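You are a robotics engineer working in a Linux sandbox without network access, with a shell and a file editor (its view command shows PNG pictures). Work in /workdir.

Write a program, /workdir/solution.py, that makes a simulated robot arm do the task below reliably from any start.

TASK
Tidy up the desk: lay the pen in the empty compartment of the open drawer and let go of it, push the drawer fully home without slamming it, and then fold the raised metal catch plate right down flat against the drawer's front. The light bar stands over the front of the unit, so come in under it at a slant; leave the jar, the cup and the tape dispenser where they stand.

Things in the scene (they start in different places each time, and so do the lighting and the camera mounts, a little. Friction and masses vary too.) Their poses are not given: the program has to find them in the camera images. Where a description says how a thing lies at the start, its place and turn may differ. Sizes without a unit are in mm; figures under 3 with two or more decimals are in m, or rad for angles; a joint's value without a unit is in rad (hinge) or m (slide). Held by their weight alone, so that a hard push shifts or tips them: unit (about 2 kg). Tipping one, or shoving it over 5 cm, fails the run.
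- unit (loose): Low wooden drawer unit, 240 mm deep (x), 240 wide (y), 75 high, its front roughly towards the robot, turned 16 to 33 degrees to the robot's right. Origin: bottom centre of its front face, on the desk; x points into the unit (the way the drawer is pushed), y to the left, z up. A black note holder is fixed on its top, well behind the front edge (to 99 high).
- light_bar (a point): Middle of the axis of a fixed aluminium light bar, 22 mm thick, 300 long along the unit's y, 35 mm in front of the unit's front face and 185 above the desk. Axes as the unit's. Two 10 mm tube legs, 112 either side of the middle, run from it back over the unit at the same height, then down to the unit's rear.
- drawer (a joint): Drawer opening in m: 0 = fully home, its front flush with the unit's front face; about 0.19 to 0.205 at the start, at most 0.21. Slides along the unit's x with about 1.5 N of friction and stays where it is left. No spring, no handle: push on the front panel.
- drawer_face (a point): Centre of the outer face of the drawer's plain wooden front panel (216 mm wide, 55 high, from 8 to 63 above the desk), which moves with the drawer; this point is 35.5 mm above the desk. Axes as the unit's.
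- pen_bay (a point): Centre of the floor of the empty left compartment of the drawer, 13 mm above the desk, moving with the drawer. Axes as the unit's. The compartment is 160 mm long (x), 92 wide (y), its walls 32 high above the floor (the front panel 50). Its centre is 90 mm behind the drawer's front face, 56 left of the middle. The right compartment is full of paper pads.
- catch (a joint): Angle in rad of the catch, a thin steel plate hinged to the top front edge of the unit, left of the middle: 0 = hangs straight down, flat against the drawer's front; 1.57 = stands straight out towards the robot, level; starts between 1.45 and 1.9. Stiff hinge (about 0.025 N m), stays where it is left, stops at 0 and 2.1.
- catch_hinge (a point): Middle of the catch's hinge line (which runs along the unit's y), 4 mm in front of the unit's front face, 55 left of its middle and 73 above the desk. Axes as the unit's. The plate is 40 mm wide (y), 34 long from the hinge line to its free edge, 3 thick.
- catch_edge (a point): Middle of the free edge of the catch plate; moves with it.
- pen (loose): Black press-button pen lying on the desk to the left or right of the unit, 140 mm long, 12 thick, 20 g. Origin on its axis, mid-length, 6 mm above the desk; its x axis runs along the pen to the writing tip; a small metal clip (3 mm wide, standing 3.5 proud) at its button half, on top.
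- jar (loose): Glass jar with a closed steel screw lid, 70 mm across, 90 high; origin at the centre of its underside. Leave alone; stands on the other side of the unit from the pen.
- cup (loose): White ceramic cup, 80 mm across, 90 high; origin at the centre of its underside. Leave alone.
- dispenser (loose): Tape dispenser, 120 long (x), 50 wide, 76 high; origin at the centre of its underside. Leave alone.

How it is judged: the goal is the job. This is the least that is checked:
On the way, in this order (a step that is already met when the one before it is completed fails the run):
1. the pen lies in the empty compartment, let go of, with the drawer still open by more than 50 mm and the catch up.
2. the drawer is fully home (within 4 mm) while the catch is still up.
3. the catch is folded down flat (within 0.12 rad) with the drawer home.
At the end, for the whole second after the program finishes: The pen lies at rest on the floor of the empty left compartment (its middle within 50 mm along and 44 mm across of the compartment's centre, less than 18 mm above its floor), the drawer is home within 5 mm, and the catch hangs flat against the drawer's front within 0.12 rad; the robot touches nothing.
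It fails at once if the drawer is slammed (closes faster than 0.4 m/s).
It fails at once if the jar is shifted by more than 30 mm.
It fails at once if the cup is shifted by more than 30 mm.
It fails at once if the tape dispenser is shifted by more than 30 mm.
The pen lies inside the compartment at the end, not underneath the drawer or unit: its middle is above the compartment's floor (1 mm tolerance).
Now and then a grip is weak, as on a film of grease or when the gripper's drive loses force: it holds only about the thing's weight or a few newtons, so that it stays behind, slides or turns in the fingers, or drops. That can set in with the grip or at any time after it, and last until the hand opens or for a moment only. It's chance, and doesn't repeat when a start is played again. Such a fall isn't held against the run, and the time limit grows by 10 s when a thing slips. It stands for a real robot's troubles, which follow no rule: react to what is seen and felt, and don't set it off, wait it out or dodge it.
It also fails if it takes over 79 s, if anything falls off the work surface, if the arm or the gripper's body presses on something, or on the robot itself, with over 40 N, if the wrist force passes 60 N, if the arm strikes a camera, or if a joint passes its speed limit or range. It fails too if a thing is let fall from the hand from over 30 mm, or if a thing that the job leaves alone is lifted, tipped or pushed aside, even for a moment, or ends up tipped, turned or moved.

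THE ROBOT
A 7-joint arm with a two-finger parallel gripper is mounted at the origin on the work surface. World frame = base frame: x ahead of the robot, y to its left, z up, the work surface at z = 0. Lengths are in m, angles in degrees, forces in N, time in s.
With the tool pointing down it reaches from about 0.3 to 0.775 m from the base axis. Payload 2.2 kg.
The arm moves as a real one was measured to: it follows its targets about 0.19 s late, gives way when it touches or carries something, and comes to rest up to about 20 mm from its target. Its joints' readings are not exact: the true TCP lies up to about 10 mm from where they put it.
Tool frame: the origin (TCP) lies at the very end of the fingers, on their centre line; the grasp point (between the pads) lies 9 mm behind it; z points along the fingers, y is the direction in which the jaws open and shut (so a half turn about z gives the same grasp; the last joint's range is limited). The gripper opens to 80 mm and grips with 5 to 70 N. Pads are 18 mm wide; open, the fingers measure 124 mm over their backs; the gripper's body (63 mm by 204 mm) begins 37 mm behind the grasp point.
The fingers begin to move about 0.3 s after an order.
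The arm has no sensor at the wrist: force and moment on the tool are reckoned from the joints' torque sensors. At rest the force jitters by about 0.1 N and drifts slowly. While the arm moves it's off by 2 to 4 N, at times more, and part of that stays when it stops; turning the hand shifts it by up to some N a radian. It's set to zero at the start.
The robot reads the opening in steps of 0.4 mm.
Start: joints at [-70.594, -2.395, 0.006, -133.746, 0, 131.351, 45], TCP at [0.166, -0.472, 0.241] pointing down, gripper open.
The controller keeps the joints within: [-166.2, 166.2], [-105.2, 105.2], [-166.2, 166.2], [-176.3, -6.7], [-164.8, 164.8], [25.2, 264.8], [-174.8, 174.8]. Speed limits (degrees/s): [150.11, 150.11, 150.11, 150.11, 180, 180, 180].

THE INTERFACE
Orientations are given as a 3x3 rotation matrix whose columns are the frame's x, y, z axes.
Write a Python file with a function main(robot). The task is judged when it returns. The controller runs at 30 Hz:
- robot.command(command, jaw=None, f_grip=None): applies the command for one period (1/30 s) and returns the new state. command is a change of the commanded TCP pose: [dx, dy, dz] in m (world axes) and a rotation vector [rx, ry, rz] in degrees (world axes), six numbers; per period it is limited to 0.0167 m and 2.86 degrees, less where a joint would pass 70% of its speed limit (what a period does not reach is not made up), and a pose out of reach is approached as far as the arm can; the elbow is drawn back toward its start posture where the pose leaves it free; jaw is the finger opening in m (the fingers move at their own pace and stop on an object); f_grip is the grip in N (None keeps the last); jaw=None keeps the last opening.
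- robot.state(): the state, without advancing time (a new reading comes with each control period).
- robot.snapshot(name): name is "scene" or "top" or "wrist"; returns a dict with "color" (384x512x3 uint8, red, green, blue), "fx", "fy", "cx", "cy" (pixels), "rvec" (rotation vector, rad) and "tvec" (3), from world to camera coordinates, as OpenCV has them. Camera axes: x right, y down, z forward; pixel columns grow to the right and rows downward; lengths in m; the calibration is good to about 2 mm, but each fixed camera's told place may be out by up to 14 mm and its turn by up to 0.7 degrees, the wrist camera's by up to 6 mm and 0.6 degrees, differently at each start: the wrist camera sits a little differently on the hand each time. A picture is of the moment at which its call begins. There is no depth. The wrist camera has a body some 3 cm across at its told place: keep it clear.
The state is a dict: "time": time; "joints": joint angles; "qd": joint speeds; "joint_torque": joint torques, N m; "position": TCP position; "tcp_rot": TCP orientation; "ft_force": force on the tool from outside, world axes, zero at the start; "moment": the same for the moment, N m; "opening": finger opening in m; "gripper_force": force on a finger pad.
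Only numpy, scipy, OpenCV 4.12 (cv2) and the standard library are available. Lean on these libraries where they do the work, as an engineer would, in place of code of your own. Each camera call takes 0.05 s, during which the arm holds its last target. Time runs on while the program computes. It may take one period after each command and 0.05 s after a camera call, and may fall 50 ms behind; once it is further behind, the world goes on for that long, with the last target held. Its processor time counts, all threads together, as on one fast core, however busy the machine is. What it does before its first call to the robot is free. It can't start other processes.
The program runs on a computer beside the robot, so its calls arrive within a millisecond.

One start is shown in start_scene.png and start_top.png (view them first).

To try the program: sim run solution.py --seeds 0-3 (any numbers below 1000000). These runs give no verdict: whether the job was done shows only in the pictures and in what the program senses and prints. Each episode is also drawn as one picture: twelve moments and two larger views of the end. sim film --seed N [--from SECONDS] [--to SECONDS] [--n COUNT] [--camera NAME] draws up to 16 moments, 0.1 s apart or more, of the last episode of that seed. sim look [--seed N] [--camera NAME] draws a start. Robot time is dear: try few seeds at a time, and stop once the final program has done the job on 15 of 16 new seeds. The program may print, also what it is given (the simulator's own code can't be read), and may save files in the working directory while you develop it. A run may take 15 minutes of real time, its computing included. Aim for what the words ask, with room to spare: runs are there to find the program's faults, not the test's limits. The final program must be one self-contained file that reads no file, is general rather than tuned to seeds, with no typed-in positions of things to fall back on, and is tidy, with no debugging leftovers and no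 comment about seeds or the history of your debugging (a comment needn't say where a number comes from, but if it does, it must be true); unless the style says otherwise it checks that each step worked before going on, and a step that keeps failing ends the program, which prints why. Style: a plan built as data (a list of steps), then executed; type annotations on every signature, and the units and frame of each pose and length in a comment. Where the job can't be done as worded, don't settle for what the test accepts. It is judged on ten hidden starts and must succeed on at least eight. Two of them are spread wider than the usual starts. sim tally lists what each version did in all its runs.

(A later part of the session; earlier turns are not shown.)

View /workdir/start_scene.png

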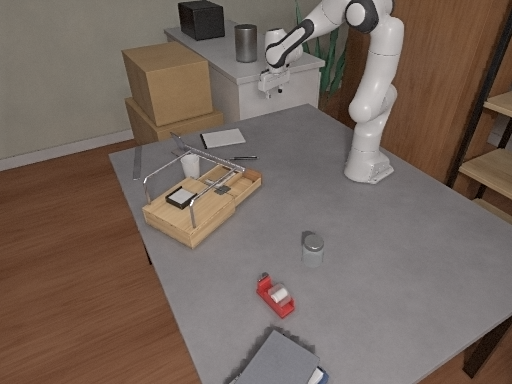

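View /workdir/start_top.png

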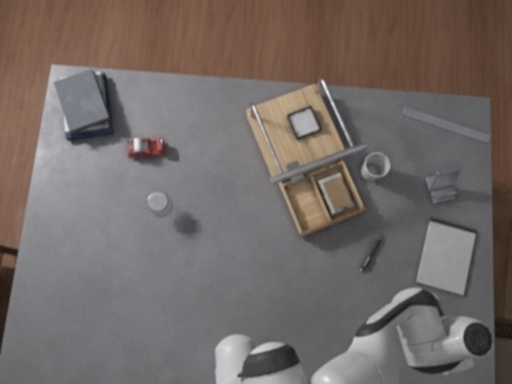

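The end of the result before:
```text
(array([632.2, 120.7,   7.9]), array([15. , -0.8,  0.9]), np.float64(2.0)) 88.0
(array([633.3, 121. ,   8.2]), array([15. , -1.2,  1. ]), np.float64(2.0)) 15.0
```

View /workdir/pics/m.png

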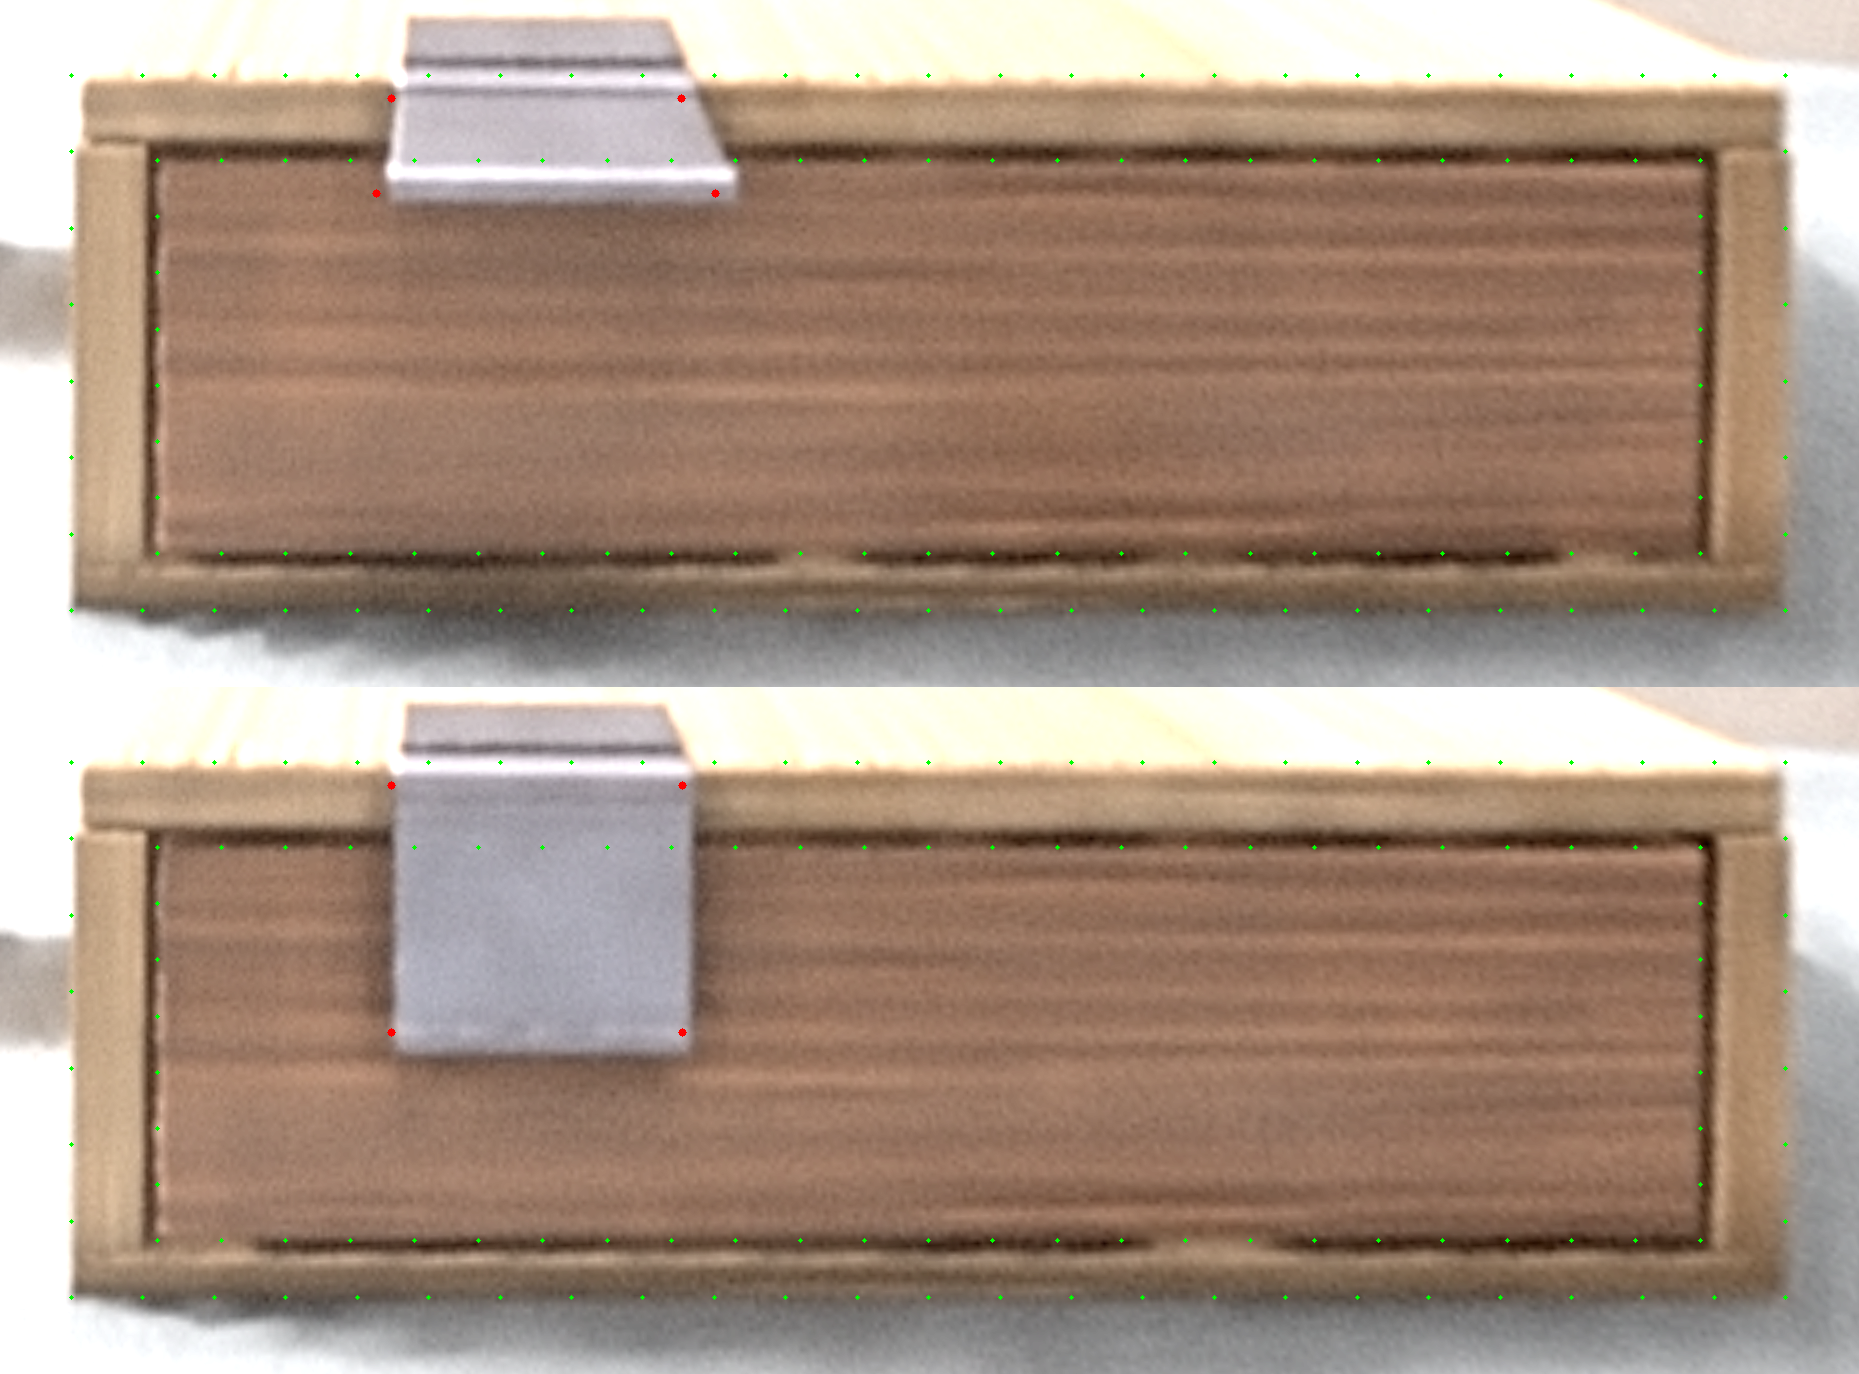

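```bash
cd /workdir && sed -n 1,420p solution.py
```

```bash
cd /workdir && sed -n 420,800p solution.py
```

```bash
cd /workdir && sed -n 800,1250p solution.py
```

```bash
cd /workdir && cat dev/run.py dev/rep.py dev/zoom.py dev/off1.py dev/stats2.py dev/inhand.py dev/trace.py dev/sheet.py; ls data; sim tally
```

```text
"""Lay the pen in the drawer, push the drawer home and fold the catch down.

Lengths are in m, angles in degrees, forces in N and times in s. A pose is a 4x4 matrix.
Frames:
  world   the robot's base frame, as the joint readings give it;
  unit    bottom centre of the unit's front face, x into the unit, y left, z up;
  drawer  the unit frame slid out with the drawer, so that x = 0 on the drawer's face;
  pen     middle of the pen, x along it, z upward;
  tool    TCP, z along the fingers, y along the jaws, x towards the wrist camera.

The top camera gives a rough layout; the wrist camera measures each thing before it is touched.
At the drawer the wrist camera is kept on the robot's side of the hand, away from the light bar.
"""
from __future__ import annotations

import itertools
from collections import Counter, deque
from dataclasses import dataclass, replace
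from typing import Any, Callable, NoReturn, Sequence

import cv2
import numpy as np
from numpy.typing import ArrayLike
from scipy import ndimage, optimize
from scipy.spatial.transform import Rotation

Array = np.ndarray
cv2.setNumThreads(1)

# Sizes of the things (m).
UNIT_DEPTH, UNIT_HALF, UNIT_TOP, BOARD = 0.240, 0.120, 0.075, 0.010
DRAWER_HALF, PANEL_BOTTOM, PANEL_TOP, PANEL_THICK = 0.108, 0.008, 0.063, 0.010
WALL_TOP, WALL_THICK, FLOOR = 0.045, 0.006, 0.013
BAY_X, BAY_Y = (0.010, 0.170), (0.010, 0.102)  # drawer frame
USUAL_OPENING = 0.1975
BAR_X, BAR_Z, BAR_HALF, BAR_RADIUS, LEG_Y = -0.035, 0.185, 0.150, 0.011, 0.112  # unit frame
HINGE = np.array([-0.004, 0.055, 0.073])  # unit frame
PLATE_LENGTH, PLATE_HALF, PLATE_THICK = 0.034, 0.020, 0.003
CATCH_UP = (83.0, 109.0)  # degrees: the range the catch starts in
PEN_HALF, PEN_RADIUS = 0.070, 0.006
BARREL_HALF, BARREL_WIDTH = 0.054, 0.0114  # the black barrel, as the cameras see it
CONE_X = 0.047  # pen frame: where the barrel meets the metal tip
CUP_RADIUS, CUP_TOP, DISPENSER_TOP = 0.040, 0.090, 0.076

# The hand (m, tool frame).
JAW_OPEN, JAW_PICK, JAW_RELEASE = 0.080, 0.030, 0.024
PAD_HALF, TIP_THICK, FINGER_THICK = 0.009, 0.014, 0.022
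BODY_CENTRE, BODY_HALF = np.array([0.0, 0.0, -0.079]), np.array([0.0315, 0.102, 0.033])
CAMERA_CENTRE, CAMERA_RADIUS = np.array([0.075, 0.0, -0.0925]), 0.017
WRIST_RADIUS, WRIST_START = 0.045, -0.112
PAD_MARK = np.array([0.0065, 0.0, -0.0005])  # between the pad corners that the camera sees
GRIP_DEPTH = 0.004  # the fingertips reach this far past the pen's axis
GRIP_FORCE = 25.0  # N

# Motion.
RATE = 30.0  # Hz
LAG_TICKS = 8  # the arm is held against its targets of 5 to 8 control periods ago
LINKS = [(0, 0.333, 0), (0, 0, -90), (0, 0.316, 90), (0.0825, 0, 90), (-0.0825, 0.384, -90),
         (0, 0, 90), (0.088, 0, 90)]  # modified Denavit-Hartenberg a, d (m) and alpha (degrees)
# The arm as a spring with dry friction in its joints. Only the ratios of these figures matter.
JOINT_STIFFNESS = np.array([40.0, 30, 50, 25, 35, 25, 10])  # N m / rad
TOOL_STIFFNESS = np.repeat([134.0, 6.5], 3)  # N / m, N m / rad
FRICTION = np.array([0.15, 0.59, 0.15, 0.58, 0.6, 0.59, 0.28])  # N m: the part that is made up for
HIGH, LOW = 0.235, 0.112  # m above the desk: over the light bar; over all but the light bar
DOWN = np.array([0.0, 0.0, -1.0])  # world
AMPLE_ROOM = 0.014  # m: more clearance than this is no better
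BUMP_FORCE = 18.0  # N: a free move stops at this
BAY_YAW, BAY_ROLL = -15.0, -3.0  # degrees from the unit's axes: spares the last joint's range
SLANT, SLANT_YAW = 53.0, -17.0  # degrees, unit frame: the hand under the light bar
PUSH_Y, PUSH_Z = 0.094, 0.048  # m, unit frame: the middle of the fingertip that pushes the drawer
# The pen's middle (m, drawer frame) and its pitch (degrees, far end down) on its way in: the far
# end dips under the catch before the near end passes the front panel.
OVER_BAY = (0.082, 0.051, LOW, 0.0)
INTO_BAY = [(0.067, 0.051, 0.098, 8.0), (0.067, 0.051, 0.074, 13.0), (0.086, 0.051, 0.061, 9.0),
            (0.090, 0.051, 0.036, 4.0), (0.090, 0.051, 0.028, 0.0)]


class StepFailed(Exception):
    """A step did not work; the message says why."""


# ---------------------------------------------------------------------------------- geometry

def turn(axis: str, angle: float) -> Array:
    """Rotation matrix for `angle` degrees about the x, y or z axis."""
    return cv2.Rodrigues(np.eye(3)["xyz".index(axis)] * np.radians(angle))[0]


def pose(position: ArrayLike = (0, 0, 0), rotation: ArrayLike = np.eye(3)) -> Array:
    """Pose from a position (m) and a rotation matrix, both in the same frame."""
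    result = np.eye(4)
    result[:3, :3], result[:3, 3] = rotation, position
    return result


def apply(frame: Array, points: ArrayLike) -> Array:
    """Points (m) given in `frame`, expressed in the frame that `frame` is given in."""
    return np.asarray(points, float) @ frame[:3, :3].T + frame[:3, 3]


def local(frame: Array, points: ArrayLike) -> Array:
    """The inverse of `apply`."""
    return (np.asarray(points, float) - frame[:3, 3]) @ frame[:3, :3]


def shifted(frame: Array, offset: ArrayLike) -> Array:
    """`frame` moved by `offset` (m, in the frame that it is given in)."""
    return pose(frame[:3, 3] + offset, frame[:3, :3])


def heading(vector: ArrayLike) -> float:
    """Direction of a vector about the z axis (degrees)."""
    return float(np.degrees(np.arctan2(vector[1], vector[0])))


def corners(low: ArrayLike, high: ArrayLike) -> Array:
    """The eight corners of a box (m)."""
    return np.array(list(itertools.product(*zip(low, high))))


def line(start: ArrayLike, end: ArrayLike, step: float = 0.005) -> Array:
    """Points (m) along a straight line, at most `step` apart."""
    return np.linspace(start, end, int(np.linalg.norm(np.subtract(end, start)) / step) + 2)


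CAMERA_BEHIND = turn("y", 180)  # tool pointing down, its camera towards -x


def hand_rotation(yaw: float, lean: float = 0.0) -> Array:
    """Tool facing `yaw`, camera behind, fingers swung forward from down by `lean` (degrees)."""
    return turn("z", yaw) @ turn("y", -lean) @ CAMERA_BEHIND


def to_coords(tool: Array) -> Array:
    """World tool pose as x, y, z (m), yaw and tilt vector (degrees), for interpolation.

    The yaw is unwrapped so that the hand never turns through the last joint's dead zone.
    """
    tilt = Rotation.align_vectors(-tool[:3, 2], [0, 0, 1])[0]
    bearing = heading(tool[:3, 3])
    yaw = (heading(tilt.inv().apply(tool[:3, 0])) - bearing + 110) % 360 - 110 + bearing
    return np.r_[tool[:3, 3], yaw, tilt.as_rotvec(degrees=True)[:2]]


def from_coords(coords: Array) -> Array:
    """The inverse of `to_coords`."""
    tilt = Rotation.from_rotvec([coords[4], coords[5], 0], degrees=True).as_matrix()
    return pose(coords[:3], tilt @ turn("z", coords[3]) @ turn("x", 180))


def difference(target: Array, start: Array) -> Array:
    """Shift (m) and rotation vector (degrees) from one world pose to another, in world axes."""
    rotation = Rotation.from_matrix(target[:3, :3] @ start[:3, :3].T)
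    return np.r_[target[:3, 3] - start[:3, 3], rotation.as_rotvec(degrees=True)]


@dataclass(frozen=True)
class Unit:
    """The drawer unit: its pose (world) and how far its drawer is open (m)."""
    frame: Array
    opening: float

    @property
    def drawer(self) -> Array:
        """The drawer frame (world)."""
        return self.frame @ pose([-self.opening, 0, 0])

    def boxes(self) -> list[Array]:
        """Corners (m, unit frame) of the case, the drawer and its front panel."""
        face = -self.opening
        return [corners((0, -UNIT_HALF, 0), (UNIT_DEPTH, UNIT_HALF, UNIT_TOP)),
                corners((face, -DRAWER_HALF, PANEL_BOTTOM), (0.001, DRAWER_HALF, WALL_TOP)),
                corners((face, -DRAWER_HALF, PANEL_BOTTOM),
                        (face + PANEL_THICK, DRAWER_HALF, PANEL_TOP))]

    def covers(self, points: Array, margin: float = 0.0) -> Array:
        """Which points (m, world) lie over the unit or its drawer, grown by `margin` (m)."""
        x, y, _ = np.moveaxis(local(self.frame, points), -1, 0)
        half = np.where(x > -margin, UNIT_HALF, DRAWER_HALF) + margin
        return (x > -self.opening - margin) & (x < UNIT_DEPTH + margin) & (np.abs(y) < half)

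    def obstacles(self) -> Array:
        """Rows of x, y, z, radius (m, world) along the edges that the hand could meet."""
        face, rear = -self.opening, BAY_X[1] - self.opening
        edges = [((x, -DRAWER_HALF, z), (x, DRAWER_HALF, z)) for x, z in (
            (face, PANEL_TOP), (face + PANEL_THICK, PANEL_TOP), (face, 0.04), (face, 0.02),
            (face + PANEL_THICK, 0.04), (face + PANEL_THICK, 0.02), (rear, WALL_TOP),
            (rear, 0.025), (0, UNIT_TOP))]
        edges += [((face, y, z), (0, y, z)) for z in (WALL_TOP, 0.03, 0.015)
                  for y in (-DRAWER_HALF, -BAY_Y[1], BAY_Y[0] - WALL_THICK, *BAY_Y, DRAWER_HALF)]
        edges += [((0, y, z), (UNIT_DEPTH, y, z))
                  for y in (-UNIT_HALF, UNIT_HALF) for z in (UNIT_TOP, 0.05, 0.025)]
        edges += [tuple(plate_outline(angle)[1:3]) for angle in np.linspace(*CATCH_UP, 3)]
        tubes = [((BAR_X, -BAR_HALF, BAR_Z), (BAR_X, BAR_HALF, BAR_Z))]
        tubes += [((BAR_X, y, BAR_Z), (UNIT_DEPTH, y, BAR_Z)) for y in (-LEG_Y, LEG_Y)]
        return np.vstack([spheres(apply(self.frame, line(*ends)), radius)
                          for group, radius in ((edges, 0.0), (tubes, BAR_RADIUS))
                          for ends in group])


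def spheres(points: Array, radius: float) -> Array:
    """Obstacle rows x, y, z, radius (m) for points."""
    return np.c_[points, np.full(len(points), radius)]


def plate_axes(angle: float) -> tuple[Array, Array]:
    """Unit vectors (unit frame) along the catch plate and out of its upper face."""
    sin, cos = np.sin(np.radians(angle)), np.cos(np.radians(angle))
    return np.array([-sin, 0, -cos]), np.array([-cos, 0, sin])


def plate_outline(angle: float) -> Array:
    """Corners (m, unit frame) of the catch plate: hinge, free edge, free edge, hinge."""
    along, side = plate_axes(angle)[0] * PLATE_LENGTH, np.array([0, PLATE_HALF, 0])
    return HINGE + np.array([-side, along - side, along + side, side])


def box_distance(points: Array, centre: ArrayLike, half: ArrayLike) -> Array:
    """Signed distance (m) of points from an axis-aligned box."""
    excess = np.abs(points - centre) - half
    return np.linalg.norm(np.maximum(excess, 0), axis=1) + np.minimum(excess.max(axis=1), 0)


def clearance(tool: Array, jaw: float, obstacles: Array) -> float:
    """Least distance (m) from the hand at world pose `tool`, opened to `jaw`, to the obstacles."""
    points = local(tool, obstacles[:, :3])
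    mirrored = np.c_[points[:, 0], np.abs(points[:, 1]) - jaw / 2, points[:, 2]]
    radial = np.hypot(points[:, 0], points[:, 1]) - WRIST_RADIUS
    distances = np.min([
        box_distance(points, BODY_CENTRE, BODY_HALF),
        box_distance(mirrored, (0, TIP_THICK / 2, -0.012), (PAD_HALF, TIP_THICK / 2, 0.012)),
        box_distance(mirrored, (0, FINGER_THICK / 2, -0.036), (0.0105, FINGER_THICK / 2, 0.012)),
        np.linalg.norm(points - CAMERA_CENTRE, axis=1) - CAMERA_RADIUS,
        np.hypot(np.maximum(radial, 0), np.maximum(points[:, 2] - WRIST_START, 0))], axis=0)
    return float(np.min(distances - obstacles[:, 3]))


def fingertip_pose(rotation: Array, point: Array, normal: Array) -> Array:
    """Tool pose (unit frame) that puts the open hand's left fingertip on a plane.

    The plane passes through `point` (m) and faces `normal`; the tip's middle lies over `point`.
    """
    tip = corners((-PAD_HALF, -TIP_THICK / 2, 0), (PAD_HALF, TIP_THICK / 2, 0)) @ rotation.T
    middle = point - normal * (tip @ normal).min()
    return pose(middle - rotation[:, 1] * (JAW_OPEN + TIP_THICK) / 2, rotation)


def slant_rotation() -> Array:
    """Slanted tool orientation (unit frame), rolled so that the hand's flat side faces the bar."""
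    fingers = hand_rotation(SLANT_YAW, SLANT)[:, 2]
    camera = np.cross([0, 1, 0], fingers)
    camera /= np.linalg.norm(camera)
    return np.c_[camera, np.cross(fingers, camera), fingers]


# ------------------------------------------------------------------------------------ vision

@dataclass(frozen=True)
class View:
    """A picture (RGB), its camera matrix (pixels) and the camera's pose (world)."""
    image: Array
    matrix: Array
    frame: Array

    @staticmethod
    def of(shot: dict[str, Any]) -> View:
        """View from one of the robot's snapshots."""
        matrix = np.array([[shot["fx"], 0, shot["cx"]], [0, shot["fy"], shot["cy"]], [0, 0, 1]])
        rotation = Rotation.from_rotvec(shot["rvec"]).as_matrix()
        return View(shot["color"], matrix, np.linalg.inv(pose(shot["tvec"], rotation)))

    def project(self, points: ArrayLike) -> Array:
        """Pixels of points (m, world)."""
        scaled = local(self.frame, points) @ self.matrix.T
        return scaled[..., :2] / np.maximum(scaled[..., 2:], 1e-3)

    def rays(self, pixels: ArrayLike) -> Array:
        """Directions (world) through pixels, scaled to a depth of 1 m."""
        flat = (np.asarray(pixels, float) - self.matrix[:2, 2]) / np.diag(self.matrix)[:2]
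        return np.concatenate([flat, np.ones_like(flat[..., :1])], -1) @ self.frame[:3, :3].T

    def sample(self, values: Array, points: Array) -> Array:
        """A per-pixel array read at a grid of points (m, world)."""
        return read(values, self.project(points))

    def sees(self, points: Array) -> Array:
        """Which points (m, world) fall inside the picture."""
        pixels = self.project(points)
        return np.all((pixels > 2) & (pixels < np.array(self.image.shape[1::-1]) - 3), axis=-1)

    def brightness(self) -> Array:
        """Log brightness per pixel."""
        return np.log(cv2.cvtColor(self.image, cv2.COLOR_RGB2GRAY).astype(np.float32) + 8)

    def warmth(self) -> Array:
        """Log of red over blue per pixel: high on wood, near zero on the desk, metal and pen."""
        colour = cv2.GaussianBlur(self.image.astype(np.float32), (0, 0), 0.7) + 8
        return np.log(colour[..., 0] / colour[..., 2])

    def tint(self) -> Array:
        """Red less blue per pixel, as a share of white: linear, so it places edges without bias."""
        colour = cv2.GaussianBlur(self.image.astype(np.float32), (0, 0), 0.7)
        return (colour[..., 0] - colour[..., 2]) / 255

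    def paleness(self) -> Array:
        """Per pixel, a value that is lower on the black pen than on desk, wood or shadow."""
        return self.brightness() + 1.5 * self.warmth()


def read(values: Array, pixels: Array) -> Array:
    """A per-pixel array interpolated at a grid of pixel positions."""
    return cv2.remap(values, pixels.astype(np.float32), None, cv2.INTER_LINEAR,
                     borderMode=cv2.BORDER_REPLICATE)


def grid(frame: Array, half_x: float, half_y: float, step: float) -> Array:
    """Points (m) on the xy plane of `frame`: columns run along x, rows along y."""
    x, y = np.meshgrid(*(np.arange(-round(half / step), round(half / step) + 1) * step
                         for half in (half_x, half_y)))
    return apply(frame, np.dstack([x, y, np.zeros_like(x)]))


def desk_grid(height: float, step: float) -> Array:
    """Points (m, world) at `height` over the desk in front of the robot."""
    return grid(pose([0.55, 0, height]), 0.42, 0.66, step)


def in_reach(points: Array) -> Array:
    """Which points (m, world) lie about within the arm's reach."""
    radius = np.hypot(points[..., 0], points[..., 1])
    return (radius > 0.26) & (radius < 0.78)


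def relative_shade(view: View, points: Array) -> Array:
    """Log brightness at a desk grid (m, world), relative to that of the desk round about."""
    grey = view.sample(cv2.cvtColor(view.image, cv2.COLOR_RGB2GRAY), points)
    return np.log((grey + 5.0) / (cv2.medianBlur(grey, 91) + 5.0)).astype(np.float32)


def find_unit(top: View) -> Unit:
    """Rough pose of the unit: where its outline best matches the wood in the top picture."""
    step, yaws = 0.005, np.arange(-10, 62, 2)
    points = desk_grid(PANEL_TOP, step)
    warmth = top.sample(top.warmth(), points)
    wood = np.clip((warmth - np.median(warmth) - 0.1) / 0.15, 0, 1)
    patch, scores = grid(pose(), 0.3, 0.3, step), []
    for yaw in yaws:
        model = Unit(pose(rotation=turn("z", yaw)), USUAL_OPENING)
        inner = model.covers(patch) & ~model.covers(patch, -0.03)
        outer = model.covers(patch, 0.03) & ~model.covers(patch)
        outer &= local(model.frame, patch)[..., 0] < 0.15
        kernel = (inner / inner.sum() - outer / outer.sum()).astype(np.float32)
        scores.append(cv2.filter2D(wood, -1, kernel, borderType=cv2.BORDER_CONSTANT))
    scores = np.array(scores) * in_reach(points)
    if scores.max() < 0.4:
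        raise StepFailed("the top camera does not see the unit")
    best, row, column = np.unravel_index(scores.argmax(), scores.shape)
    return Unit(pose(points[row, column] * [1, 1, 0], turn("z", yaws[best])), USUAL_OPENING)


def find_clutter(top: View, unit: Unit) -> Array:
    """Obstacle rows (m, world) round the cup, the jar and the red dispenser."""
    step, margin = 0.003, 0.005
    points = desk_grid(CUP_TOP, step)
    shade = cv2.GaussianBlur(relative_shade(top, points), (0, 0), 1)
    slope = (cv2.Sobel(shade, -1, 1, 0) + 1j * cv2.Sobel(shade, -1, 0, 1)) / 8
    direction = slope ** 2 / (np.abs(slope) ** 2 + 0.006 ** 2)  # doubled angle: either polarity
    patch = grid(pose(), 0.048, 0.048, step) @ [1, 1j, 0]
    ring = np.exp(-0.5 * ((np.abs(patch) - 0.036) / 0.004) ** 2)
    ring /= ring.sum()
    radial = ring * np.exp(2j * np.angle(patch))
    roundness = (cv2.filter2D(direction.real, -1, radial.real)
                 + cv2.filter2D(direction.imag, -1, radial.imag))
    rim_shade = cv2.filter2D(cv2.dilate(shade, np.ones((3, 3))), -1, ring)  # a shadow's is dark
    roundness += 2 * np.minimum(rim_shade, 0.15)
    roundness *= (rim_shade > 0) & ~unit.covers(points, 0.045)
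    peaks = (roundness == ndimage.maximum_filter(roundness, 21)) & (roundness > 0.68)
    rim = np.array([turn("z", angle)[:, 0] for angle in range(0, 360, 10)]) * CUP_RADIUS
    outlines = [(centre + rim, CUP_TOP) for centre in points[peaks]]

    points = desk_grid(DISPENSER_TOP / 2, step)
    red, green, blue = np.moveaxis(top.sample(top.image, points) + 5.0, -1, 0)
    mask = (np.log(red * blue / green ** 2) > 0.2) & (red > 1.25 * green)
    mask &= ~unit.covers(points, 0.02) & (points[..., 0] < unit.frame[0, 3] + 0.15)
    labels, count = ndimage.label(ndimage.binary_closing(mask, iterations=5))
    if count:
        blob = points[labels == np.bincount(labels.ravel())[1:].argmax() + 1]
        box = np.c_[cv2.boxPoints(cv2.minAreaRect(blob[:, :2].astype(np.float32))), np.zeros(4)]
        outlines.append((np.vstack([line(box[i - 1], box[i]) for i in range(4)]), DISPENSER_TOP))
    rings = [spheres(outline * [1, 1, 0] + [0, 0, z], margin)
             for outline, height in outlines for z in np.arange(height - margin, 0, -0.02)]
    return np.vstack(rings) if rings else np.empty((0, 4))


def find_stripe(values: Array, points: Array, step: float, limit: float,
                penalty: Array) -> tuple[Array, float]:
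    """Pose (world) and score of the best pen-sized low stripe in `values` on a grid of points.

    `step` (m) is the grid's; contrast counts up to `limit`; `penalty` is charged on the flanks.
    """
    patch, best = grid(pose(), BARREL_HALF, BARREL_HALF, step), (pose(), -np.inf)
    for yaw in range(0, 180, 5):
        rotation = turn("z", yaw)
        flanks = [np.c_[np.eye(2), side * rotation[:2, 1] * 0.014 / step] for side in (-1, 1)]
        (left, left_cost), (right, right_cost) = (
            [cv2.warpAffine(layer, flank, layer.shape[::-1], borderMode=cv2.BORDER_REPLICATE)
             for layer in (values, penalty)] for flank in flanks)
        ridge = np.clip(np.minimum(left, right) - values, -limit / 3, limit)
        along, across, _ = np.moveaxis(np.abs(patch @ rotation), -1, 0)
        kernel = ((across < 0.0035) & (along < BARREL_HALF)).astype(np.float32)
        score = cv2.filter2D(ridge - np.maximum(left_cost, right_cost), -1, kernel / kernel.sum(),
                             borderType=cv2.BORDER_CONSTANT)
        _, peak, _, (column, row) = cv2.minMaxLoc(score)
        if peak > best[1]:
            best = pose(points[row, column], rotation), peak
    return best


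def find_pen_from_top(top: View, joints: Array, ruled_out: Sequence[Array]) -> Array:
    """Rough pose (world) of the pen on the open desk, with the arm at `joints` (degrees).
```

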